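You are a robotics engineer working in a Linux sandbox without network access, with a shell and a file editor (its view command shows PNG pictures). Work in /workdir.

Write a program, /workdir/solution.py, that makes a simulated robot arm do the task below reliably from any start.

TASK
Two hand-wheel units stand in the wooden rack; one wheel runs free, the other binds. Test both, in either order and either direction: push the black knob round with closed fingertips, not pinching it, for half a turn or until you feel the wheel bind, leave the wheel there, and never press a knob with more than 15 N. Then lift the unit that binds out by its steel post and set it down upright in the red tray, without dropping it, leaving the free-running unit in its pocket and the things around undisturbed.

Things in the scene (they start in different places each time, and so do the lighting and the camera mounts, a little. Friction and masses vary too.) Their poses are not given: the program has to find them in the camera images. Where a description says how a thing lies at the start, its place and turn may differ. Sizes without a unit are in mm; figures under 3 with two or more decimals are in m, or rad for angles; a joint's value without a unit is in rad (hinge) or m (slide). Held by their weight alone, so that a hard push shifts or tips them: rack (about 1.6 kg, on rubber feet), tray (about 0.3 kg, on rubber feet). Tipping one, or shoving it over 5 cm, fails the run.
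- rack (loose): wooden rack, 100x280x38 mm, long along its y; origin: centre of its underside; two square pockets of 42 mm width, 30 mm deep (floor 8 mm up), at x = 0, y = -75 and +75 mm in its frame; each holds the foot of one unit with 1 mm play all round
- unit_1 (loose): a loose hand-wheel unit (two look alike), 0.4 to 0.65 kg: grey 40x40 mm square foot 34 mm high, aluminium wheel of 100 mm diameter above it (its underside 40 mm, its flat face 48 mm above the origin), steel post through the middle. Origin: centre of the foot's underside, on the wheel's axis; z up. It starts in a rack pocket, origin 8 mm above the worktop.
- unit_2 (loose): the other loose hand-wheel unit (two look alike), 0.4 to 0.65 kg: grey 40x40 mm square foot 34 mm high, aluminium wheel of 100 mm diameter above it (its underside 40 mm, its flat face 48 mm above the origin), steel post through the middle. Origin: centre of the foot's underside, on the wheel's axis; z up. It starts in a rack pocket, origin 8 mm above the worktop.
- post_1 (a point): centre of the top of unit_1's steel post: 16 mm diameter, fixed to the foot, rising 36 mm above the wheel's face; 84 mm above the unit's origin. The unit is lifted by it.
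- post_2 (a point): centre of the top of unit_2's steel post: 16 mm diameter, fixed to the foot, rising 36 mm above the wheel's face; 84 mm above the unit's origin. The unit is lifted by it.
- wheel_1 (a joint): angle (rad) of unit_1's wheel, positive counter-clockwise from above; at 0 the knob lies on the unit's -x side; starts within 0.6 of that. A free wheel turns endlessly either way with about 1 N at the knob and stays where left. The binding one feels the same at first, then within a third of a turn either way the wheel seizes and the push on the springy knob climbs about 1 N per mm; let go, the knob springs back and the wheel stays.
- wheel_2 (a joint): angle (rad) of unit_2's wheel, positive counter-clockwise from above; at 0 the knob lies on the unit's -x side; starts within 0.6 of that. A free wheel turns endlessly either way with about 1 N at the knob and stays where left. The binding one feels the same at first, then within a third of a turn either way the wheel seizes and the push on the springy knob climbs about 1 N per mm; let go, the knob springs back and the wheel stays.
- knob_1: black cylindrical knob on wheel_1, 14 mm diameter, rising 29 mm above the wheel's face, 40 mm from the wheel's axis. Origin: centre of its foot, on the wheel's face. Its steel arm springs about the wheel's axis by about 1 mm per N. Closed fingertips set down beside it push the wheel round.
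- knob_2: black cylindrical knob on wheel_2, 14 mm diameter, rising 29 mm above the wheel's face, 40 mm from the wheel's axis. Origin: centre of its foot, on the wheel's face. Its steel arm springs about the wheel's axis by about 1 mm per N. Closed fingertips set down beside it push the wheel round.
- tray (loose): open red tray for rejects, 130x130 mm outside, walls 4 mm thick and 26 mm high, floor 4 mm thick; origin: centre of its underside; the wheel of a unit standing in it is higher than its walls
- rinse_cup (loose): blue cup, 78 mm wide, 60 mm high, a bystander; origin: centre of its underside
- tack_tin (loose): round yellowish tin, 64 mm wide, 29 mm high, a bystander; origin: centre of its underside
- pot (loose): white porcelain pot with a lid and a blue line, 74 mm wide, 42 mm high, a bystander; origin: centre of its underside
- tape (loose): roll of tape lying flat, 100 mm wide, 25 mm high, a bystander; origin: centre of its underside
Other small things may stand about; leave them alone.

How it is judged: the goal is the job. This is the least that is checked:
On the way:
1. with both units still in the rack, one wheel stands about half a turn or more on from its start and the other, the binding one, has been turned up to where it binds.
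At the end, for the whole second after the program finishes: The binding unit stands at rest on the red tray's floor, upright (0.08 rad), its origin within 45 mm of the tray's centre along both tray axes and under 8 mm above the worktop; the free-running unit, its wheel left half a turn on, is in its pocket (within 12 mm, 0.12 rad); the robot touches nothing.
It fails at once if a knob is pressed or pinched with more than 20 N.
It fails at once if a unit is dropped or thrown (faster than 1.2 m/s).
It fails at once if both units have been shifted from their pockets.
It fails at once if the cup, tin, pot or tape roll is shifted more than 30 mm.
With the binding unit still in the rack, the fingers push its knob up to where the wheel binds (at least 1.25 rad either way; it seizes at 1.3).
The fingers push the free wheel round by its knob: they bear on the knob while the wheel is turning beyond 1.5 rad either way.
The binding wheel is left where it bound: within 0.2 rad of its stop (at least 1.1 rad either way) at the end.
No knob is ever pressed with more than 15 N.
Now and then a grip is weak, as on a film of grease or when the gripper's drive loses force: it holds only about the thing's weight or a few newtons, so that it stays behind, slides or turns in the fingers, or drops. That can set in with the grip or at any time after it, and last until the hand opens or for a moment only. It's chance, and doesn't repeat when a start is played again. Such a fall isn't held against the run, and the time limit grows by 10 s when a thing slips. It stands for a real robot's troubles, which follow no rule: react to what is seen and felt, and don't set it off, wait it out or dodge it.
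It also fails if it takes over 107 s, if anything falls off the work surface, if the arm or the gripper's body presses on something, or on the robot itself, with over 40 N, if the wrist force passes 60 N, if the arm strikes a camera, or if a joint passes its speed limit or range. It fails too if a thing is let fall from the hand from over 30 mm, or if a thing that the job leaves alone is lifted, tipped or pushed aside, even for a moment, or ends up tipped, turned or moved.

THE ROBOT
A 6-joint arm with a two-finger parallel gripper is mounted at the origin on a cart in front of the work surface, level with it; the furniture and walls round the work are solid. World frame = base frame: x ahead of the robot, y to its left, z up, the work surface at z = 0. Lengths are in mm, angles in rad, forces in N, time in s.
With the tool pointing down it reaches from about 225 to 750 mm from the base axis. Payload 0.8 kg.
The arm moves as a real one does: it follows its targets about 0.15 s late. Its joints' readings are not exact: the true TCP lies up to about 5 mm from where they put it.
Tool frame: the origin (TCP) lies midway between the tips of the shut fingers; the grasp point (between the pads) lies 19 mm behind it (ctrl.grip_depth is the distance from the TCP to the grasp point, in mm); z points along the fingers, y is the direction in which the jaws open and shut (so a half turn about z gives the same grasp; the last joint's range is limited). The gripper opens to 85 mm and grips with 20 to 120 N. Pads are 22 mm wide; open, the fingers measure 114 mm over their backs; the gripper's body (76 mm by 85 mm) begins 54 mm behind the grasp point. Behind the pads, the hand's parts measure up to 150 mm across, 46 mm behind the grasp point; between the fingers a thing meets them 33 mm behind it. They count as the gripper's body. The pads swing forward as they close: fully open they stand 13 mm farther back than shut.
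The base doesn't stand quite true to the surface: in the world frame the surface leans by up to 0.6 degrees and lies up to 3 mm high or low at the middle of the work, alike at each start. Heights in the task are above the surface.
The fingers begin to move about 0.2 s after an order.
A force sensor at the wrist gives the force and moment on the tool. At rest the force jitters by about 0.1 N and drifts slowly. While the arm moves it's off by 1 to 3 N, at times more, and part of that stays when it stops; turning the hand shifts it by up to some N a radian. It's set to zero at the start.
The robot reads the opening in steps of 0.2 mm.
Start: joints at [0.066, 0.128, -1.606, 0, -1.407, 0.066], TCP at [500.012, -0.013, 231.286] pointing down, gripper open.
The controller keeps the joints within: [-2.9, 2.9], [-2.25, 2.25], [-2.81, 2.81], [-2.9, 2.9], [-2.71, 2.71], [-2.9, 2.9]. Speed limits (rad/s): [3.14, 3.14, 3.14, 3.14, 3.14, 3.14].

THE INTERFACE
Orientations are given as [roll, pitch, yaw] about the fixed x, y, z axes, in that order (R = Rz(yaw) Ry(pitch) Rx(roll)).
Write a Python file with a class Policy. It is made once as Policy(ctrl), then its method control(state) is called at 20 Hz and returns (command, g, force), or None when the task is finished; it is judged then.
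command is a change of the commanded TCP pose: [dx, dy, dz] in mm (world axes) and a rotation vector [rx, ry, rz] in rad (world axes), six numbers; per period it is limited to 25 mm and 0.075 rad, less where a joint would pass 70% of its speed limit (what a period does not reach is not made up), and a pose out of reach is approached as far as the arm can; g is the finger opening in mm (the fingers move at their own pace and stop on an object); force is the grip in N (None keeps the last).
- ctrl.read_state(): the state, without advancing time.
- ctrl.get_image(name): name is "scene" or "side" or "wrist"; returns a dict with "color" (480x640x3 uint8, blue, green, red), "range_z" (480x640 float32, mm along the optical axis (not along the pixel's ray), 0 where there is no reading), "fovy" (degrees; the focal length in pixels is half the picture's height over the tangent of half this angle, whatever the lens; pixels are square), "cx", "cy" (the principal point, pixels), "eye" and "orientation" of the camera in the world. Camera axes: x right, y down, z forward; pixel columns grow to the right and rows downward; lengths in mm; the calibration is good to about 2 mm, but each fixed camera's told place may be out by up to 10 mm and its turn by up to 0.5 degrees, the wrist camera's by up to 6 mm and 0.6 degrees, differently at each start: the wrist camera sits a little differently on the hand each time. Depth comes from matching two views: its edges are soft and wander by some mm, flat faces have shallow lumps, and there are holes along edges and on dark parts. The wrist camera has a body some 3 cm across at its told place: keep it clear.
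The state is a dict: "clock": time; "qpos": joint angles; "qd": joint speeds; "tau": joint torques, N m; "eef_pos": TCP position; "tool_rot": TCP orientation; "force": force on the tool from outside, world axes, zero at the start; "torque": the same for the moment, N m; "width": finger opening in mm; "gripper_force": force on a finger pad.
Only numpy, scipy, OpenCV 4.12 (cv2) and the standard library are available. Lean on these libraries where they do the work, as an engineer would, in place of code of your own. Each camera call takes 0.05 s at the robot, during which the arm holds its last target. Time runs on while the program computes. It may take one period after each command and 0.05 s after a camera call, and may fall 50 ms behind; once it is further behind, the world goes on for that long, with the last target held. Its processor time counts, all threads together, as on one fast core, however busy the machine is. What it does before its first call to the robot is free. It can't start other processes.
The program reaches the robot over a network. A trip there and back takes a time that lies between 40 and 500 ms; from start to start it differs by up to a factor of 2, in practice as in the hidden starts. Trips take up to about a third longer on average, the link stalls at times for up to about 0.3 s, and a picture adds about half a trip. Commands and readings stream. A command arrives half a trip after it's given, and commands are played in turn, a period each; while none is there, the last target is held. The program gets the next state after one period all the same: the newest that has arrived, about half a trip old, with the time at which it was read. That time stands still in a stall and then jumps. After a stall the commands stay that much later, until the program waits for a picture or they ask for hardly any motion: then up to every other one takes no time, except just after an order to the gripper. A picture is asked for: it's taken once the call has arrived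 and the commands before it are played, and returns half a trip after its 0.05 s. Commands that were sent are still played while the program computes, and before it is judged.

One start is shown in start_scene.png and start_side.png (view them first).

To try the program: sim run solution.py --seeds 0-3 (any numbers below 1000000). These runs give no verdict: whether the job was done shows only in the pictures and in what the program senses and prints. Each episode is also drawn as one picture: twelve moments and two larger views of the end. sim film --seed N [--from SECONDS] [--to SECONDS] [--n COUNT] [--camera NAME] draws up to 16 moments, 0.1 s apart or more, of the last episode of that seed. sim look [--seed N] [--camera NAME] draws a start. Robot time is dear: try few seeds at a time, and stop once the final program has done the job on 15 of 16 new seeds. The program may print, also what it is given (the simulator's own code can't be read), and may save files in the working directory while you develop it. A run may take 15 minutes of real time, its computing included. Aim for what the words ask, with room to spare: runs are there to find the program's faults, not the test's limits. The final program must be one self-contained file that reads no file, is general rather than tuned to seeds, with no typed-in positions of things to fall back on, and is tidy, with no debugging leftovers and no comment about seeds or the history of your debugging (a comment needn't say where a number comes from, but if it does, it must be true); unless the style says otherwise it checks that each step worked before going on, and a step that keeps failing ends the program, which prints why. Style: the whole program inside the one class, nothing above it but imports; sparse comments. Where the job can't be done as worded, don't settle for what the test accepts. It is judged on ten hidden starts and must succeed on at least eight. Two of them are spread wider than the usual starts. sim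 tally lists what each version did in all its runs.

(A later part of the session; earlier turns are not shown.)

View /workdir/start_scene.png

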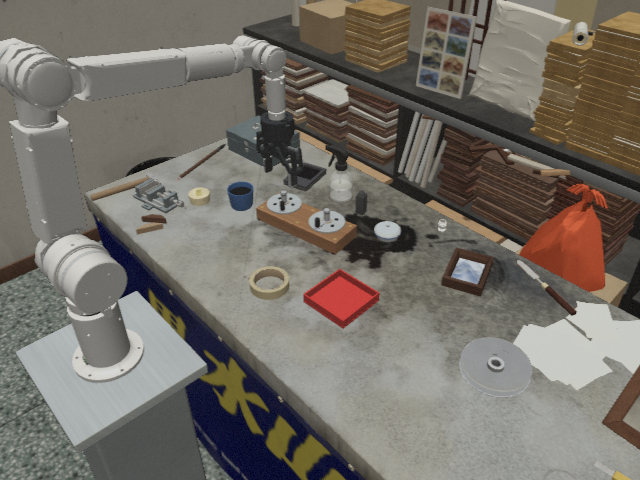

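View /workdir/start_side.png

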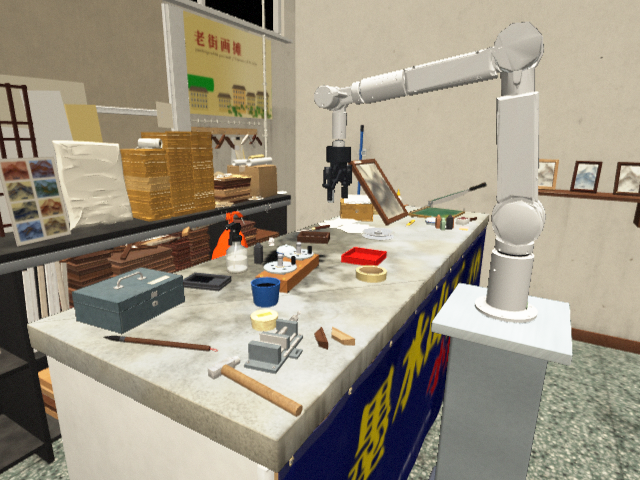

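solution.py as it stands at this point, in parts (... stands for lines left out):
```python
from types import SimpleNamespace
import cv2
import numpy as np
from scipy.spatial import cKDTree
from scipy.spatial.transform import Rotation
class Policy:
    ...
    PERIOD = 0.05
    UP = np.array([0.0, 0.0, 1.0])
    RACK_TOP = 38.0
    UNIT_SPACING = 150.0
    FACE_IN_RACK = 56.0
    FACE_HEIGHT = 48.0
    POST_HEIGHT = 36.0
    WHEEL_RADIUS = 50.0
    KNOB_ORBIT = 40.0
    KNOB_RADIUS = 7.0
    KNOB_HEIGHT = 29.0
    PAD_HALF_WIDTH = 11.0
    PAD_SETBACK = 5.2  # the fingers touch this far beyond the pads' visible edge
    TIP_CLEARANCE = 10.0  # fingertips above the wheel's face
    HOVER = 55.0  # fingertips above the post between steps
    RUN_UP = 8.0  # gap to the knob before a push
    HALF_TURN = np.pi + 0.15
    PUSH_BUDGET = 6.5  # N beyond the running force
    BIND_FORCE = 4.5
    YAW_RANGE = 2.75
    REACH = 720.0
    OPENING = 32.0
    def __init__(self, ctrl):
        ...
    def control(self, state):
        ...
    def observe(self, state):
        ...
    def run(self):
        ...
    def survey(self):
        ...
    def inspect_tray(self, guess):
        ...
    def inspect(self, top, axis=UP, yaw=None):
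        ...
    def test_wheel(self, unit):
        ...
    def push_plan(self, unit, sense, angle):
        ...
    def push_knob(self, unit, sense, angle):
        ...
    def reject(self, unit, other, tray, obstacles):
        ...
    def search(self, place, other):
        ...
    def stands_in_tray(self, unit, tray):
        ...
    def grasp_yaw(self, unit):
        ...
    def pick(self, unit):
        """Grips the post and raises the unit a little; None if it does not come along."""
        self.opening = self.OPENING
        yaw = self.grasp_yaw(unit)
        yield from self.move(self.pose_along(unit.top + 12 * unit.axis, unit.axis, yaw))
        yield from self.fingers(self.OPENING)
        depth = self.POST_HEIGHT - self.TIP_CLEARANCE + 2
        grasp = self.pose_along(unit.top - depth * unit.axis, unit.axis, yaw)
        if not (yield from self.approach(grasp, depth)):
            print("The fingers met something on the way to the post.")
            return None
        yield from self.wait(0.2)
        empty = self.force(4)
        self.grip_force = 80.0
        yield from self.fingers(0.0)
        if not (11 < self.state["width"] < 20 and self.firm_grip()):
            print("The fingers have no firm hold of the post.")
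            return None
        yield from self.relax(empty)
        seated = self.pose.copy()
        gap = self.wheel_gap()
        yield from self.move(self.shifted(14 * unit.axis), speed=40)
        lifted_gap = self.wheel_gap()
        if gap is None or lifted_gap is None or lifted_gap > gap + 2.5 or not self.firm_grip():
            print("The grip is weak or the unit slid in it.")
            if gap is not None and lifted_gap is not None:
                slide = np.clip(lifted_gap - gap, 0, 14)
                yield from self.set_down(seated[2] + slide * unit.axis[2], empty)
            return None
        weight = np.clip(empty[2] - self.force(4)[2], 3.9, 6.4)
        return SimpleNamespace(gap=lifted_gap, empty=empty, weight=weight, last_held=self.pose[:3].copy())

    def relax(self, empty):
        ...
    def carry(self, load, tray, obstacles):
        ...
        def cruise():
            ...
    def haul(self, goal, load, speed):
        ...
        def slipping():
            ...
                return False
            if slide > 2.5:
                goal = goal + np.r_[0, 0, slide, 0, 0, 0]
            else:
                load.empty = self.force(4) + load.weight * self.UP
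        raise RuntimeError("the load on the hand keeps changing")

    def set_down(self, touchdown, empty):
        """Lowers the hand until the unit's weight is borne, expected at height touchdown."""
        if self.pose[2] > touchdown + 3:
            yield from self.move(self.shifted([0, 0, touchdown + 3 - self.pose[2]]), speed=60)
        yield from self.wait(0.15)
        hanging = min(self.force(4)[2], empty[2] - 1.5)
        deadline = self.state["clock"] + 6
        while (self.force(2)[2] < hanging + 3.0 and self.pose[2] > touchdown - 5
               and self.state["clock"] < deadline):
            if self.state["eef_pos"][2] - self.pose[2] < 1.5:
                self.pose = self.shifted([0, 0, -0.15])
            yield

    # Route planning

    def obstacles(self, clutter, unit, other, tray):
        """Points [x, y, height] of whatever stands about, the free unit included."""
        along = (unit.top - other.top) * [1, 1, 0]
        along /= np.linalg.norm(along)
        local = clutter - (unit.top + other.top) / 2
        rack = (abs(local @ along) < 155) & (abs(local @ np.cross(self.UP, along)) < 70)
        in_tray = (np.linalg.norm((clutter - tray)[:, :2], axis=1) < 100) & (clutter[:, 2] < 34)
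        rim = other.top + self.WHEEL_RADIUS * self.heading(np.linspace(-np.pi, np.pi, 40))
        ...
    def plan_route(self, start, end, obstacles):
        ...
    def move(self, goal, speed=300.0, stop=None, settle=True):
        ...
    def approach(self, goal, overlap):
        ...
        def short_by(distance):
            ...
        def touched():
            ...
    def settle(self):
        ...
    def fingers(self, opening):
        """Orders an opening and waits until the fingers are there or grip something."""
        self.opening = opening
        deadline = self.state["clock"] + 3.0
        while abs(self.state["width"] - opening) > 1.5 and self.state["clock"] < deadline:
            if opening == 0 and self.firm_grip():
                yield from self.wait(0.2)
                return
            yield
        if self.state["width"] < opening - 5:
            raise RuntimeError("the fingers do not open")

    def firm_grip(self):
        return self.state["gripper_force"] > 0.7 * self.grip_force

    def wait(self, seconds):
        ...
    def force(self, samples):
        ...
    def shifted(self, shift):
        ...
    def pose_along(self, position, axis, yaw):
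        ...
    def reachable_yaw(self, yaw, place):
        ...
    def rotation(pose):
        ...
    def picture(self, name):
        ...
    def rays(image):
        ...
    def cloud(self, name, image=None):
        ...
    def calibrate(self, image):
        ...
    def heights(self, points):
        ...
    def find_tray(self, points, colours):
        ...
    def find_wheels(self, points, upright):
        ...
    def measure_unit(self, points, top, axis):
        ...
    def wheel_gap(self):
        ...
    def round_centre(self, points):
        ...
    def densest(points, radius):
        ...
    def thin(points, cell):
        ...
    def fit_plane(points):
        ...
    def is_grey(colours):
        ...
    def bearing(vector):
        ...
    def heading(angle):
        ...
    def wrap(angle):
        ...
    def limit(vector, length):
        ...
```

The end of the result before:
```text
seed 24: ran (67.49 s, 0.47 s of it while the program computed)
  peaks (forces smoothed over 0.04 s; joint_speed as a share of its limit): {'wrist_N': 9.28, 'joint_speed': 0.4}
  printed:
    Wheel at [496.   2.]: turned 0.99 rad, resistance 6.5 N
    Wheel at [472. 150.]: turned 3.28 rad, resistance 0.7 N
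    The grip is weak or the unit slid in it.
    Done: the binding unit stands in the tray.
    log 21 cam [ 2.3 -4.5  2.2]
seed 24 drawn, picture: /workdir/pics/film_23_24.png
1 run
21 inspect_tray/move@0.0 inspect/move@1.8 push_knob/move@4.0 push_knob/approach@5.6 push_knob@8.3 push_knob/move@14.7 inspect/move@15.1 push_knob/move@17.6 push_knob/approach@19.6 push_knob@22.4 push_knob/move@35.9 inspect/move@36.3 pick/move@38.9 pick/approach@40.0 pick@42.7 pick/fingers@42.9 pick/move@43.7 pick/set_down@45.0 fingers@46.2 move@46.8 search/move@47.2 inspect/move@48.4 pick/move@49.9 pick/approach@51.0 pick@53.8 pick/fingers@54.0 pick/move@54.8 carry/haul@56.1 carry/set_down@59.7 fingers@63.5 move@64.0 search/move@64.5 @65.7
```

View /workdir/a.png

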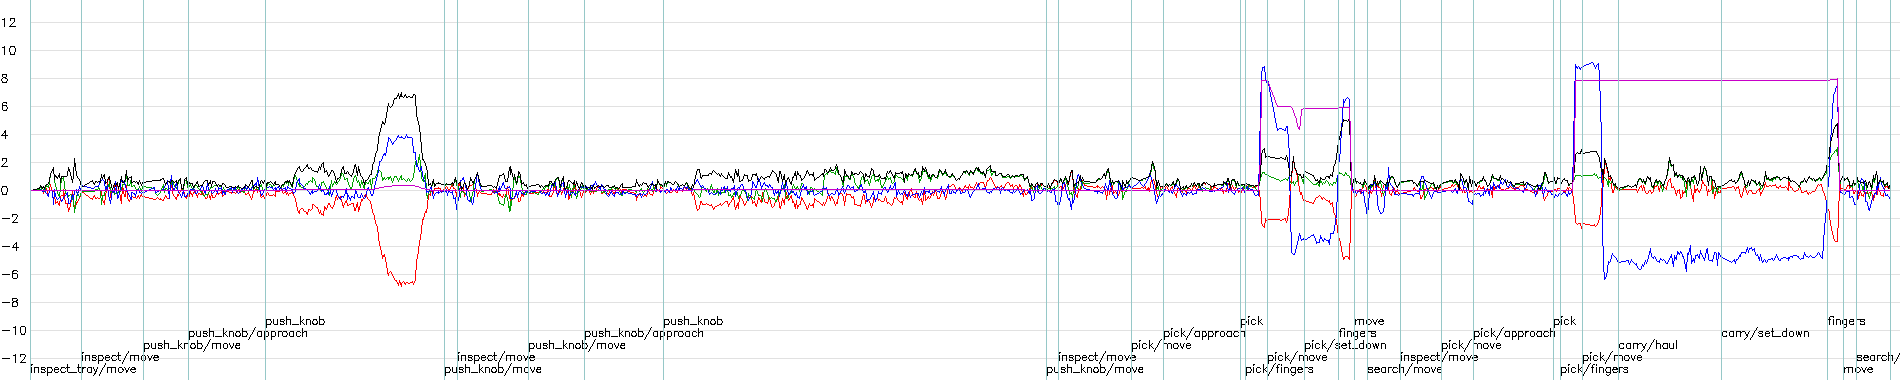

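```bash
cd /workdir; python3 - <<'E'
s=open('solution.py').read()
def rep(a,b):
    global s
    assert a in s,a
    s=s.replace(a,b)
a=s.index("    def set_down(self");b=s.index("    # Route planning")
s=s[:a]+'''    def set_down(self, touchdown, empty):
        """Lowers the hand until the unit's weight is borne, expected at height touchdown."""
        borne = min(self.force(4)[2], empty[2] - 1.5) + 3.0
        deadline = self.state["clock"] + 15
        while self.pose[2] > touchdown - 5:
            if self.state["clock"] > deadline:
                raise RuntimeError("the unit cannot be lowered")
            if self.force(2)[2] > borne:
                yield from self.wait(0.3)
                if self.force(4)[2] > borne:
                    return
            # The target never runs far ahead of the arm, in case the unit lands early.
            lead, step = (5.0, 0.8) if self.pose[2] > touchdown + 3 else (1.5, 0.2)
            if self.state["eef_pos"][2] - self.pose[2] < lead:
                self.pose = self.shifted([0, 0, -step])
            yield

'''+s[b:]
rep("if opening == 0 and self.firm_grip():",'if opening == 0 and self.state["gripper_force"] > 10:')
rep("> 0.7 * self.grip_force","> 0.85 * self.grip_force")
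rep('''        self.opening = self.OPENING
        yaw = self.grasp_yaw(unit)''','''        self.opening = self.OPENING
        yaw = self.grasp_yaw(unit)''')
open('solution.py','w').write(s)
E
cat solution.py
```

```text
from types import SimpleNamespace

import cv2
import numpy as np
from scipy.spatial import cKDTree
from scipy.spatial.transform import Rotation


class Policy:
    """Tests both hand-wheels by feel and puts the binding unit in the tray.

    The steps are generators that yield once per control period. A pose is
    [x, y, z, tilt about x, tilt about y, yaw]; with no tilt the tool points down.
    """

    PERIOD = 0.05
    UP = np.array([0.0, 0.0, 1.0])

    RACK_TOP = 38.0
    UNIT_SPACING = 150.0
    FACE_IN_RACK = 56.0
    FACE_HEIGHT = 48.0
    POST_HEIGHT = 36.0
    WHEEL_RADIUS = 50.0
    KNOB_ORBIT = 40.0
    KNOB_RADIUS = 7.0
    KNOB_HEIGHT = 29.0
    PAD_HALF_WIDTH = 11.0
    PAD_SETBACK = 5.2  # the fingers touch this far beyond the pads' visible edge

    TIP_CLEARANCE = 10.0  # fingertips above the wheel's face
    HOVER = 55.0  # fingertips above the post between steps
    RUN_UP = 8.0  # gap to the knob before a push
    HALF_TURN = np.pi + 0.15
    PUSH_BUDGET = 6.5  # N beyond the running force
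    BIND_FORCE = 4.5
    YAW_RANGE = 2.75
    REACH = 720.0
    OPENING = 32.0

    def __init__(self, ctrl):
        self.ctrl = ctrl
        self.state = None
        self.forces = []
        self.pose = None
        self.sent = None
        self.opening = 0.0
        self.grip_force = 40.0
        self.camera_error = np.zeros(3)
        self.script = self.run()

    def control(self, state):
        if self.state is None:
            self.pose = np.r_[state["eef_pos"], 0.0, 0.0, state["tool_rot"][2]]
            self.sent = self.pose[:3].copy(), self.rotation(self.pose)
        self.observe(state)
        try:
            next(self.script)
        except StopIteration:
            return None
        except RuntimeError as error:
            print(f"Stopped at {state['clock']:.1f} s: {error}")
            return None
        position, rotation = self.sent
        shift = self.limit(self.pose[:3] - position, 24.0)
        turn = self.limit((self.rotation(self.pose) * rotation.inv()).as_rotvec(), 0.074)
        self.sent = position + shift, Rotation.from_rotvec(turn) * rotation
        return np.r_[shift, turn], self.opening, self.grip_force

    def observe(self, state):
        if self.state is None or state["clock"] > self.state["clock"]:
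            self.forces.append(np.array(state["force"]))
            self.state = state

    # The job

    def run(self):
        units, tray_guess, clutter = yield from self.survey()
        tray = yield from self.inspect_tray(tray_guess)
        units.sort(key=lambda unit: np.linalg.norm(unit.top - tray))
        binding, free, offset = [], [], np.zeros(3)
        for rough in units:
            unit = yield from self.inspect(rough.top + offset)
            offset = unit.top - rough.top
            unit, binds = yield from self.test_wheel(unit)
            (binding if binds else free).append(unit)
        if len(binding) != 1:
            raise RuntimeError(f"{len(binding)} wheels bind, expected exactly one")
        obstacles = self.obstacles(clutter + offset * [1, 1, 0], binding[0], free[0], tray)
        yield from self.reject(binding[0], free[0], tray, obstacles)
        print("Done: the binding unit stands in the tray.")

    def survey(self):
        for _ in range(3):
            points, colours = self.cloud("scene")
            near = (points[:, 0] > 220) & (np.hypot(*points[:, :2].T) < 880)
            points, colours = points[near], colours[near]
            points[:, 2] = self.heights(points)
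            level = abs(points[:, 2] - self.FACE_IN_RACK) < 7
            units = self.find_wheels(points[level & self.is_grey(colours)], upright=True)
            pairs = [[a, b] for i, a in enumerate(units) for b in units[:i]
                     if abs(np.linalg.norm(a.top - b.top) - self.UNIT_SPACING) < 20]
            tray = self.find_tray(points, colours)
            if pairs and tray is not None:
                return pairs[0], tray, points[(points[:, 2] > 12) & (points[:, 2] < 200)]
            yield from self.move(self.shifted([-40, 0, 60]))
        raise RuntimeError("the scene camera does not show both wheels and the tray")

    def inspect_tray(self, guess):
        for height in (220, 260, 300):
            yield from self.move(np.r_[guess[0] - 30, guess[1], height, 0, 0, 0])
            yield from self.fingers(0.0)
            image = self.picture("wrist")
            if self.calibrate(image):
                tray = self.find_tray(*self.cloud("wrist", image))
                if tray is not None:
                    return tray
        raise RuntimeError("the wrist camera does not show the fingertips and the tray")

    def inspect(self, top, axis=UP, yaw=None):
        """Measures a unit closely from above its expected post top."""
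        for _ in range(4):
            pose = self.pose_along(top + axis * self.HOVER, axis, self.pose[5] if yaw is None else yaw)
            pose[:3] -= self.rotation(pose).apply([38, 0, 0])
            pose[5] = self.reachable_yaw(pose[5], top)
            yield from self.move(pose)
            unit = self.measure_unit(self.cloud("wrist")[0], top, axis)
            if unit is None:
                continue
            if unit.knob is not None and np.linalg.norm(unit.top - top) < 20:
                return unit
            top, axis = unit.top, unit.axis
        raise RuntimeError("cannot make out a unit's post and knob")

    def test_wheel(self, unit):
        start, turned = self.bearing(unit.knob), 0.0
        sense = min((1, -1), key=lambda s: self.push_plan(unit, s, self.HALF_TURN).cost)
        for _ in range(4):
            pushed, resistance = yield from self.push_knob(unit, sense, self.HALF_TURN - turned)
            unit = yield from self.inspect(unit.top)
            expected = turned + pushed
            turned = expected + self.wrap(sense * (self.bearing(unit.knob) - start) - expected)
            print(f"Wheel at {unit.top[:2].round()}: turned {turned:.2f} rad, resistance {resistance:.1f} N")
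            if turned >= np.pi:
                return unit, False
            if resistance > 3.5 and 0.5 < turned < 2.3 and 0 < expected - turned < 0.5:
                return unit, True
        raise RuntimeError("a wheel neither binds nor goes half a turn round")

    def push_plan(self, unit, sense, angle):
        """Poses that keep a flat side of the shut pads square behind the knob."""
        arc = np.arange(-self.RUN_UP, angle * self.KNOB_ORBIT, 0.05)
        bearings = self.bearing(unit.knob) + sense * arc / self.KNOB_ORBIT
        plans = []
        for flip in np.pi * np.arange(-2, 3):
            wanted = bearings + sense * np.pi / 2 + flip
            yaw = self.reachable_yaw(wanted, unit.top)
            cost = 20 * abs(yaw - wanted).max() + abs(yaw[0] - self.pose[5])
            plans.append((cost, flip, yaw))
        cost, flip, yaw = min(plans, key=lambda plan: plan[0])
        ahead = self.heading(yaw - flip)
        tips = (unit.top + self.KNOB_ORBIT * self.heading(bearings)
                - (self.PAD_HALF_WIDTH + self.KNOB_RADIUS) * ahead
                - (self.POST_HEIGHT - self.TIP_CLEARANCE) * self.UP)
        poses = np.c_[tips, np.zeros((len(arc), 2)), yaw]
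        cost += 0.2 * max(0.0, np.hypot(*tips[:, :2].T).max() - self.REACH)
        tangents = sense * self.heading(bearings + np.pi / 2)
        return SimpleNamespace(cost=cost, arc=arc, poses=poses, tangents=tangents)

    def push_knob(self, unit, sense, angle):
        """Returns the angle pushed through and the force released on backing off."""
        plan = self.push_plan(unit, sense, angle)
        last = len(plan.arc) - 1
        per_mm = 1 / (plan.arc[1] - plan.arc[0])
        above = plan.poses[0].copy()
        above[2] = unit.top[2] + 15
        yield from self.move(above)
        if not (yield from self.approach(plan.poses[0], self.KNOB_HEIGHT - self.TIP_CLEARANCE)):
            yield from self.move(above)
            return 0.0, 0.0
        yield from self.wait(0.2)
        rest = self.force(4)
        target, places, loads = 0, [], []
        deadline = self.state["clock"] + 35
        while self.state["clock"] < deadline:
            place = np.argmin(np.linalg.norm(plan.poses[:target + 1, :3] - self.state["eef_pos"], axis=1))
            load = (rest - self.force(3)) @ plan.tangents[place]
            places.append(place)
            loads.append(load)
            # The sensor wanders, so the load is compared with that a little way back.
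            earlier = np.array(loads)[abs(np.array(places) - place + 19 * per_mm) < 8 * per_mm]
            excess = load - (np.median(earlier) if len(earlier) else 0.5)
            if excess > self.BIND_FORCE or load > 9.0 or place > last - per_mm:
                break
            # At 1 N/mm, travel ordered but not yet felt counts against the force budget.
            room = self.PUSH_BUDGET - max(excess, 0.0) - (target - place) / per_mm
            target = min(last, target + int(np.clip(0.5 * room, 0.0, 0.75) * per_mm))
            self.pose = plan.poses[target].copy()
            yield
        yield from self.wait(0.5)
        pressed = self.force(4)
        back = max(0, target - int(14 * per_mm))
        for index in range(target, back, -int(per_mm)):
            self.pose = plan.poses[index].copy()
            yield
        yield from self.settle()
        yield from self.wait(0.15)
        resistance = (self.force(4) - pressed) @ plan.tangents[target]
        yield from self.move(self.shifted([0, 0, above[2] - self.pose[2]]), settle=False)
        return plan.arc[target] / self.KNOB_ORBIT, resistance

    def reject(self, unit, other, tray, obstacles):
        for _ in range(5):
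            unit = yield from self.inspect(unit.top, unit.axis, self.grasp_yaw(unit))
            load = yield from self.pick(unit)
            if load is not None:
                yield from self.carry(load, tray, obstacles)
            place = np.array(self.state["eef_pos"]) if load is None else load.last_held
            yield from self.fingers(self.OPENING)
            yield from self.move(self.shifted(self.rotation(self.pose).apply([0, 0, -45])), settle=False)
            unit = yield from self.search(place, other)
            if self.stands_in_tray(unit, tray):
                return
        raise RuntimeError("the binding unit keeps slipping or missing the tray")

    def search(self, place, other):
        for height in (190, 280, 350):
            yaw = self.reachable_yaw(self.pose[5], place)
            eye = place - 25 * self.heading(yaw)
            yield from self.move(np.r_[eye[:2], height, 0, 0, yaw])
            points, colours = self.cloud("wrist")
            keep = (self.is_grey(colours) & (points[:, 2] > 15) & (points[:, 2] < 140)
                    & (np.linalg.norm((points - place)[:, :2], axis=1) < 0.7 * height)
                    & (np.linalg.norm((points - other.top)[:, :2], axis=1) > self.WHEEL_RADIUS + 5))
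            for wheel in self.find_wheels(points[keep], upright=False):
                return self.measure_unit(points, wheel.top, wheel.axis) or wheel
        raise RuntimeError("the binding unit is lost from sight")

    def stands_in_tray(self, unit, tray):
        foot = unit.top - (self.FACE_HEIGHT + self.POST_HEIGHT) * unit.axis - tray
        return unit.axis[2] == 1.0 and np.hypot(*foot[:2]) < 36 and abs(foot[2]) < 6

    def grasp_yaw(self, unit):
        """Jaws across the knob's arm, or level if the unit has toppled."""
        if unit.axis[2] < 0.9:
            along = self.bearing(unit.axis)
        elif unit.knob is not None:
            along = self.bearing(unit.knob)
        else:
            along = self.pose[5]
        yaws = along + np.pi * np.arange(-2, 3)
        yaws = yaws[abs(yaws - self.bearing(unit.top)) < 2.2]
        return yaws[np.argmin(abs(yaws - self.pose[5]))]

    def pick(self, unit):
        """Grips the post and raises the unit a little; None if it does not come along."""
        self.opening = self.OPENING
        yaw = self.grasp_yaw(unit)
        yield from self.move(self.pose_along(unit.top + 12 * unit.axis, unit.axis, yaw))
        yield from self.fingers(self.OPENING)
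        depth = self.POST_HEIGHT - self.TIP_CLEARANCE + 2
        grasp = self.pose_along(unit.top - depth * unit.axis, unit.axis, yaw)
        if not (yield from self.approach(grasp, depth)):
            print("The fingers met something on the way to the post.")
            return None
        yield from self.wait(0.2)
        empty = self.force(4)
        self.grip_force = 80.0
        yield from self.fingers(0.0)
        if not (11 < self.state["width"] < 20 and self.firm_grip()):
            print("The fingers have no firm hold of the post.")
            return None
        yield from self.relax(empty)
        seated = self.pose.copy()
        gap = self.wheel_gap()
        yield from self.move(self.shifted(14 * unit.axis), speed=40)
        lifted_gap = self.wheel_gap()
        if gap is None or lifted_gap is None or lifted_gap > gap + 2.5 or not self.firm_grip():
            print("The grip is weak or the unit slid in it.")
            if gap is not None and lifted_gap is not None:
                slide = np.clip(lifted_gap - gap, 0, 14)
                yield from self.set_down(seated[2] + slide * unit.axis[2], empty)
            return None
        weight = np.clip(empty[2] - self.force(4)[2], 3.9, 6.4)
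        return SimpleNamespace(gap=lifted_gap, empty=empty, weight=weight, last_held=self.pose[:3].copy())

    def relax(self, empty):
        """Gives way sideways until the grip no longer strains the unit in its pocket."""
        for _ in range(5):
            strain = (self.force(3) - empty) * [1, 1, 0]
            if np.linalg.norm(strain) < 3.0:
                return
            self.pose = self.shifted(self.limit(0.08 * strain, 0.8))
            yield from self.wait(0.5)

    def carry(self, load, tray, obstacles):
        """Takes the unit to the tray, or stops where it slips; the hand may open afterwards."""
        route, clearance = self.plan_route(self.pose[:2], tray[:2], obstacles)
        yaw = self.reachable_yaw(self.pose[5], tray)

        def cruise():
            return tray[2] + clearance + self.FACE_HEIGHT + load.gap

        raised = self.pose.copy()
        raised[2] = max(cruise(), raised[2])
        if not (yield from self.haul(raised, load, 60)):
            return
        for point in [self.pose[:2].copy(), *route]:
            if not (yield from self.haul(np.r_[point, cruise(), 0, 0, yaw], load, 150)):
                return
        load.gap = self.wheel_gap()
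        if load.gap is not None:
            yield from self.set_down(tray[2] + self.FACE_HEIGHT + load.gap, load.empty)

    def haul(self, goal, load, speed):
        """Moves while watching the grip; False once the unit is no longer carried."""
        def slipping():
            if self.state["width"] < 10 or self.force(3)[2] - load.empty[2] > -0.35 * load.weight:
                return True
< truncated lines 320-363 >
...  along /= np.linalg.norm(along)
        local = clutter - (unit.top + other.top) / 2
        rack = (abs(local @ along) < 155) & (abs(local @ np.cross(self.UP, along)) < 70)
        in_tray = (np.linalg.norm((clutter - tray)[:, :2], axis=1) < 100) & (clutter[:, 2] < 34)
        rim = other.top + self.WHEEL_RADIUS * self.heading(np.linspace(-np.pi, np.pi, 40))
        rim[:, 2] = self.FACE_IN_RACK + self.POST_HEIGHT
        things = self.thin(clutter[~rack & ~in_tray], 8.0)
        solid = cKDTree(things).query_ball_point(things, 16, return_length=True) > 4
        return np.vstack([things[solid], rim])

    def plan_route(self, start, end, obstacles):
        """A low route with at most one bend, and the height of the foot above the tray's floor."""
        grid = np.mgrid[-280:281:20, -280:281:20].reshape(2, -1).T + (start + end) / 2
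        reach = np.hypot(*grid.T)
        bends = np.vstack([(start + end) / 2, grid[(reach > 280) & (reach < self.REACH) & (grid[:, 0] > 280)]])
        share = np.linspace(0, 1, 20)[:, None]
        paths = np.concatenate([start + share * (bends[:, None] - start),
                                bends[:, None] + share * (end - bends[:, None])], axis=1)
        steps = np.linalg.norm(np.diff(paths, axis=1), axis=2)
        cost = np.ones_like(steps)
        for height, berth, weight in ((12, 55, 0.15), (32, 45, 1.0), (70, 70, 2.0)):
            tree = cKDTree(obstacles[obstacles[:, 2] > height, :2])
            distance = tree.query(paths[:, 1:], distance_upper_bound=berth)[0]
            cost += weight * np.maximum(0, berth - distance)
        total = (cost * steps).sum(axis=1)
        total[0] -= 20
        best = np.argmin(total)
        distance = cKDTree(paths[best]).query(obstacles[:, :2])[0]
        under_foot = obstacles[distance < 36, 2].max(initial=self.RACK_TOP)
        under_wheel = obstacles[distance < 58, 2].max(initial=0) - 40
        return [bends[best], end] if best else [end], max(under_foot, under_wheel) + 8

    # Motion

    def move(self, goal, speed=300.0, stop=None, settle=True):
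        """A straight move with eased ends; False if stop() cut it short."""
        start = self.pose.copy()
        change = goal - start
        distance, angle = np.linalg.norm(change[:3]), np.linalg.norm(change[3:])
        cruise = max(distance / speed, angle / 1.35)
        if cruise > 1e-3:
            ramp = np.hanning(9)
            profile = np.convolve(np.ones(int(np.ceil(cruise / self.PERIOD))), ramp[1:-1])
            for share in np.cumsum(profile) / profile.sum():
                if stop and stop():
                    return False
                self.pose = start + share * change
                yield
        if settle:
            yield from self.settle()
        return not (stop and stop())

    def approach(self, goal, overlap):
        """Comes down overlap mm past the top of a knob or post; False if it lands on it."""
        start, rest = self.pose.copy(), self.force(3)
        length = np.linalg.norm(goal[:3] - start[:3])

        def short_by(distance):
            return goal + (start - goal) * distance / length

        def touched():
            return np.linalg.norm(self.force(2) - rest) > 4.0

        yield from self.move(short_by(overlap + 2), speed=60, settle=False)
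        left = overlap + 2
        deadline = self.state["clock"] + 4
        while left > overlap - 3.5 and not touched() and self.state["clock"] < deadline:
            if np.linalg.norm(self.state["eef_pos"] - self.pose[:3]) < 2.5:
                left -= 0.4
                self.pose = short_by(left)
            yield
        if (yield from self.move(goal, speed=45, stop=touched)):
            return True
        yield from self.move(start)
        return False

    def settle(self):
        for _ in range(3):
            deadline = self.state["clock"] + 1.6
            while self.state["clock"] < deadline:
                position = np.array(self.state["eef_pos"])
                rotation = Rotation.from_euler("xyz", self.state["tool_rot"])
                miss = np.linalg.norm(position - self.pose[:3])
                twist = (rotation.inv() * self.rotation(self.pose)).magnitude()
                if miss < 0.8 and twist < 0.01:
                    return
                yield
            if miss < 3.0 and twist < 0.03:
                return
            # Motion clipped by the controller is not made up, so order the rest again.
            self.sent = position, rotation
        raise RuntimeError(f"the arm cannot reach {self.pose[:3].round()}")

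    def fingers(self, opening):
        """Orders an opening and waits until the fingers are there or grip something."""
        self.opening = opening
        deadline = self.state["clock"] + 3.0
        while abs(self.state["width"] - opening) > 1.5 and self.state["clock"] < deadline:
            if opening == 0 and self.state["gripper_force"] > 10:
                yield from self.wait(0.2)
                return
            yield
        if self.state["width"] < opening - 5:
            raise RuntimeError("the fingers do not open")

    def firm_grip(self):
        return self.state["gripper_force"] > 0.85 * self.grip_force

    def wait(self, seconds):
        end = self.state["clock"] + seconds
        while self.state["clock"] < end:
            yield

    def force(self, samples):
        return np.mean(self.forces[-samples:], axis=0)

    def shifted(self, shift):
        return self.pose + np.r_[shift, 0, 0, 0]

    def pose_along(self, position, axis, yaw):
        tilt = np.cross(self.UP, axis)[:2]
        return np.r_[position, tilt / np.sinc(np.arccos(axis[2]) / np.pi), yaw]

    def reachable_yaw(self, yaw, place):
        middle = self.bearing(place)
        return np.clip(yaw, middle - self.YAW_RANGE, middle + self.YAW_RANGE)

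    @staticmethod
    def rotation(pose):
        return Rotation.from_rotvec([pose[3], pose[4], 0]) * Rotation.from_euler("xyz", [np.pi, 0, pose[5]])

    # Vision

    def picture(self, name):
        image = self.ctrl.get_image(name)
        self.observe(self.ctrl.read_state())
        return image

    @staticmethod
    def rays(image):
        """World direction of each pixel, scaled to unit depth."""
        rows, columns = image["range_z"].shape
        focal = rows / 2 / np.tan(np.radians(image["fovy"]) / 2)
        right, down, ahead = Rotation.from_euler("xyz", image["orientation"]).as_matrix().T.astype("f4")
        u = ((np.arange(columns) - image["cx"]) / focal).astype("f4")
        v = ((np.arange(rows) - image["cy"]) / focal).astype("f4")
        return u[None, :, None] * right + (v[:, None, None] * down + ahead)

    def cloud(self, name, image=None):
        """World points and their colours, without smeared edges or the hand itself."""
        image = image or self.picture(name)
        depth, kernel = image["range_z"], np.ones((3, 3), np.uint8)
        spread = cv2.dilate(depth, kernel) - cv2.erode(np.where(depth > 0, depth, np.float32(1e5)), kernel)
        valid = (depth > 0) & (spread < 0.025 * depth)
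        points = self.rays(image)[valid] * depth[valid, None] + np.asarray(image["eye"])
        colours = image["color"][valid]
        if name != "wrist":
            return points, colours
        tool = self.rotation(self.pose)
        points -= tool.apply(self.camera_error)
        beyond = (points - self.pose[:3]) @ tool.apply(self.UP) > 0
        return points[beyond], colours[beyond]

    def calibrate(self, image):
        """Finds the wrist camera's offset from where it shows the shut pads."""
        tool = self.rotation(self.pose).as_matrix()
        depth = image["range_z"]
        eye = (np.asarray(image["eye"]) - self.pose[:3]) @ tool
        rays = self.rays(image).reshape(-1, 3) @ tool
        depth = depth.ravel()
        points = (eye + rays * depth[:, None])[(depth > 0) & (depth < 200)]
        pads = points[np.all(abs(points - [self.PAD_HALF_WIDTH, 0, -21]) < [15, 20, 6], axis=1)]
        if len(pads) < 200:
            return False
        side = pads[abs(pads[:, 0] - np.percentile(pads[:, 0], 75)) < 1.5]
        x, y = np.median(side[:, 0]), np.percentile(side[:, 1], [3, 97]).mean()
        # Follow the pads' side towards the tip until the depth no longer lies on it.
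        on_side = (x - eye[0]) / np.minimum(rays[:, 0], -1e-6)
        hits = eye + rays * on_side[:, None]
        strip = np.flatnonzero((abs(hits[:, 1] - y) < 4) & (abs(hits[:, 2]) < 20))
        strip = strip[np.argsort(hits[strip, 2])]
        behind = depth[strip] - on_side[strip]
        edges = [hits[strip[np.argmax(np.cumsum(np.where(pad, 1, -1)))], 2]
                 for pad in (abs(behind) < 4, behind < 25)]
        self.camera_error = np.array([x - self.PAD_HALF_WIDTH, y, np.mean(edges) + self.PAD_SETBACK])
        return np.linalg.norm(self.camera_error) < 16

    def heights(self, points):
        """Heights above the worktop, which is fitted to the points."""
        table = points[abs(points[:, 2]) < 25][::10]
        for tolerance in (10, 6, 4, 3):
            centre, normal = self.fit_plane(table)
            table = table[abs((table - centre) @ normal) < tolerance]
        return (points - centre) @ normal

    def find_tray(self, points, colours):
        """Centre of the tray's floor, or None."""
        blue, green, red = colours.astype(float).T
        is_red = (red > 40) & (red > 1.9 * green) & (green - blue < 0.14 * (red - blue))
        points = points[is_red & (points[:, 2] < 40) & (points[:, 2] > -20)]
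        if len(points) < 300:
            return None
        points = points[np.linalg.norm(points - self.densest(points, 70), axis=1) < 115]
        centre, size, _ = cv2.minAreaRect(points[:, :2].astype("f4"))
        floor = points[np.linalg.norm(points[:, :2] - centre, axis=1) < 35, 2]
        if min(size) < 105 or max(size) > 165 or len(floor) < 20:
            return None
        return np.r_[centre, np.median(floor)]

    def find_wheels(self, points, upright):
        """Flat discs of a wheel's size, best first, as rough units."""
        points = self.thin(points, 4.0)
        found = []
        for centre in points[::len(points) // 60 + 1]:
            axis = self.UP
            for step, radius in enumerate((14, 30, 65, 65, 60, 55, 55)):
                offsets = points - centre
                flat = abs(offsets @ axis) < (np.inf if step == 0 else 5 if upright else 3)
                distance = np.linalg.norm(offsets, axis=1)
                disc = points[flat & (distance < radius)]
                if len(disc) < 8:
                    break
                centre, normal = self.fit_plane(disc)
                axis = self.UP if upright else normal
            else:
                inside, outside = (len(self.thin(area - np.outer((area - centre) @ axis, axis), 8.0))
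                                   for area in (disc, points[flat & (distance > 60) & (distance < 75)]))
                found.append((inside - outside, centre, axis))
        wheels = []
        for score, centre, axis in sorted(found, key=lambda item: -item[0]):
            top = centre + self.POST_HEIGHT * axis
            distinct = all(np.linalg.norm(top - wheel.top) > 60 for wheel in wheels)
            if score > (55 if upright else 85) and axis[2] > 0.3 and distinct:
                wheels.append(SimpleNamespace(top=top, axis=axis, knob=None))
        return wheels

    def measure_unit(self, points, top, axis):
        """Post top, axis and knob offset of the unit expected at top, or None."""
        centre = top - self.POST_HEIGHT * axis
        points = points[np.linalg.norm(points - centre, axis=1) < 95]
        face = points[np.linalg.norm(points - centre, axis=1) < self.WHEEL_RADIUS][::5]
        for tolerance in (12, 6, 3, 2, 2):
            face = face[abs((face - centre) @ axis) < tolerance]
            if len(face) < 100:
                return None
            middle, axis = self.fit_plane(face)
            centre = centre + axis * ((middle - centre) @ axis)
        rise = (points - centre) @ axis
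        flat = points - np.outer(rise, axis)
        cap = flat[(abs(rise - self.POST_HEIGHT) < 3) & (np.linalg.norm(flat - centre, axis=1) < 45)]
        if len(cap) < 60:
            return None
        centre = self.round_centre(cap)
        on_orbit = abs(np.linalg.norm(flat - centre, axis=1) - self.KNOB_ORBIT) < 10
        cap = flat[on_orbit & (rise > self.KNOB_HEIGHT - 5) & (rise < self.KNOB_HEIGHT + 3)]
        knob = self.round_centre(cap) - centre if len(cap) > 40 else None
        if knob is not None and abs(np.linalg.norm(knob) - self.KNOB_ORBIT) > 4:
            knob = None
        top = centre + self.POST_HEIGHT * axis
        return SimpleNamespace(top=top, axis=self.UP if axis[2] > np.cos(0.06) else axis, knob=knob)

    def wheel_gap(self):
        """Distance from the fingertips to the face of the wheel held, or None if none is."""
        points = self.rotation(self.pose).inv().apply(self.cloud("wrist")[0] - self.pose[:3])
        radius = np.hypot(*points[:, :2].T)
        face = points[(radius > 18) & (radius < 44) & (points[:, 2] < self.POST_HEIGHT + 10)]
        if len(face) < 1000 or self.state["width"] < 10:
            return None
        face = face[abs(face[:, 2] - np.median(face[:, 2])) < 8]
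        for tolerance in (3, 1.5, 1.5):
            centre, normal = self.fit_plane(face)
            face = face[abs((face - centre) @ normal) < tolerance]
        return centre @ normal / normal[2]

    def round_centre(self, points):
        cluster = points[np.linalg.norm(points - self.densest(points, 8), axis=1) < 12]
        return self.thin(cluster, 1.0).mean(axis=0)

    @staticmethod
    def densest(points, radius):
        sample = points[::len(points) // 300 + 1]
        counts = cKDTree(sample).query_ball_point(sample, radius, return_length=True)
        return sample[np.argmax(counts)]

    @staticmethod
    def thin(points, cell):
        """One point per occupied cell."""
        keys = np.floor(points / cell).astype(np.int64) @ [1, 1 << 20, 1 << 40]
        return points[np.unique(keys, return_index=True)[1]]

    @staticmethod
    def fit_plane(points):
        centre = points.mean(axis=0)
        normal = np.linalg.eigh((points - centre).T @ (points - centre))[1][:, 0]
        return centre, normal if normal[2] > 0 else -normal

    @staticmethod
    def is_grey(colours):
        brightest = colours.max(axis=1)
        return (brightest > 45) & (colours.min(axis=1) > 0.65 * brightest)

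    # Geometry

    @staticmethod
    def bearing(vector):
        return np.arctan2(vector[1], vector[0])

    @staticmethod
    def heading(angle):
        return np.stack([np.cos(angle), np.sin(angle), np.zeros_like(angle)], axis=-1)

    @staticmethod
    def wrap(angle):
        return (angle + np.pi) % (2 * np.pi) - np.pi

    @staticmethod
    def limit(vector, length):
        return vector * length / max(np.linalg.norm(vector), length)
```

```bash
cd /workdir; python3 - <<'E'
s=open('solution.py').read()
def rep(a,b):
    global s
    assert a in s,a
    s=s.replace(a,b)
rep("    RACK_TOP = 38.0\n","    TRAY_FLOOR = 4.0\n    RACK_TOP = 38.0\n")
rep('''    def reject(self, unit, other, tray, obstacles):
''','''    def reject(self, unit, other, tray, obstacles):
        worktop = max(tray[2] - self.TRAY_FLOOR, other.top[2] - self.POST_HEIGHT - self.FACE_IN_RACK)
''')
rep("self.carry(load, tray, obstacles)","self.carry(load, tray, obstacles, worktop)")
rep("def carry(self, load, tray, obstacles):","def carry(self, load, tray, obstacles, worktop):")
rep("return tray[2] + clearance + self.FACE_HEIGHT","return worktop + clearance + self.FACE_HEIGHT")
rep("max(under_foot, under_wheel) + 8","max(under_foot, under_wheel) + 11")
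rep("the height of the foot above the tray's floor","the height to carry the unit's foot at")
rep('''            for wheel in self.find_wheels(points[keep], upright=False):
                return self.measure_unit(points, wheel.top, wheel.axis) or wheel
''','''            wheels = self.find_wheels(points[keep], upright=False)
            if wheels:
                return self.measure_unit(points, wheels[0].top, wheels[0].axis) or wheels[0]
''')
open('solution.py','w').write(s)
E
sim run solution.py --seeds 100-107
```

```text
seed 100: ran (68.99 s, 0.33 s of it while the program computed)
  peaks (forces smoothed over 0.04 s; joint_speed as a share of its limit): {'wrist_N': 8.7, 'joint_speed': 0.43}
  printed:
    Wheel at [498.  57.]: turned 3.24 rad, resistance 0.9 N
    Wheel at [489. 207.]: turned 1.44 rad, resistance 6.9 N
    Done: the binding unit stands in the tray.
seed 101: ran (64.05 s, 0.34 s of it while the program computed)
  peaks (forces smoothed over 0.04 s; joint_speed as a share of its limit): {'wrist_N': 8.94, 'joint_speed': 0.43}
  printed:
    Wheel at [ 498. -166.]: turned 0.86 rad, resistance 6.1 N
    Wheel at [565. -31.]: turned 3.26 rad, resistance 0.7 N
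    Done: the binding unit stands in the tray.
seed 102: ran (64.43 s, 0.38 s of it while the program computed)
  peaks (forces smoothed over 0.04 s; joint_speed as a share of its limit): {'wrist_N': 10.04, 'joint_speed': 0.41}
  printed:
    Wheel at [471. -89.]: turned 0.83 rad, resistance 6.6 N
    Wheel at [488.  63.]: turned 3.26 rad, resistance 1.1 N
    Done: the binding unit stands in the tray.
seed 103: ran (76.87 s, 0.34 s of it while the program computed)
  peaks (forces smoothed over 0.04 s; joint_speed as a share of its limit): {'wrist_N': 8.33, 'joint_speed': 0.41}
  printed:
    Wheel at [565.  30.]: turned 3.25 rad, resistance 0.5 N
    Wheel at [547. 179.]: turned 1.10 rad, resistance 6.3 N
    Done: the binding unit stands in the tray.
seed 104: ran (65.98 s, 0.33 s of it while the program computed)
  peaks (forces smoothed over 0.04 s; joint_speed as a share of its limit): {'wrist_N': 8.89, 'joint_speed': 0.42}
  printed:
    Wheel at [589.  22.]: turned 3.25 rad, resistance 0.9 N
    Wheel at [520. 154.]: turned 1.63 rad, resistance 6.4 N
    Done: the binding unit stands in the tray.
seed 105: ran (69.3 s, 0.32 s of it while the program computed)
  peaks (forces smoothed over 0.04 s; joint_speed as a share of its limit): {'wrist_N': 8.52, 'joint_speed': 0.42}
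  printed:
    Wheel at [630.  75.]: turned 1.55 rad, resistance 6.2 N
    Wheel at [567. 213.]: turned 3.28 rad, resistance 0.8 N
    Done: the binding unit stands in the tray.
seed 106: ran (63.58 s, 0.34 s of it while the program computed)
  peaks (forces smoothed over 0.04 s; joint_speed as a share of its limit): {'wrist_N': 8.78, 'joint_speed': 0.42}
  printed:
    Wheel at [ 688. -200.]: turned 3.26 rad, resistance 0.9 N
    Wheel at [687. -49.]: turned 1.59 rad, resistance 6.1 N
    Done: the binding unit stands in the tray.
seed 107: ran (69.73 s, 0.2 s of it while the program computed)
  peaks (forces smoothed over 0.04 s; joint_speed as a share of its limit): {'wrist_N': 8.71, 'joint_speed': 0.42}
  printed:
    Wheel at [ 552. -125.]: turned 1.08 rad, resistance 6.2 N
    Wheel at [530.  23.]: turned 3.24 rad, resistance 1.0 N
    Done: the binding unit stands in the tray.
seed 100 drawn, picture: /workdir/pics/film_31_100.png
seed 101 drawn, picture: /workdir/pics/film_31_101.png
seed 102 drawn, picture: /workdir/pics/film_31_102.png
seed 103 drawn, picture: /workdir/pics/film_31_103.png
seed 104 drawn, picture: /workdir/pics/film_31_104.png
seed 105 drawn, picture: /workdir/pics/film_31_105.png
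seed 106 drawn, picture: /workdir/pics/film_31_106.png
seed 107 drawn, picture: /workdir/pics/film_31_107.png
8 run
```

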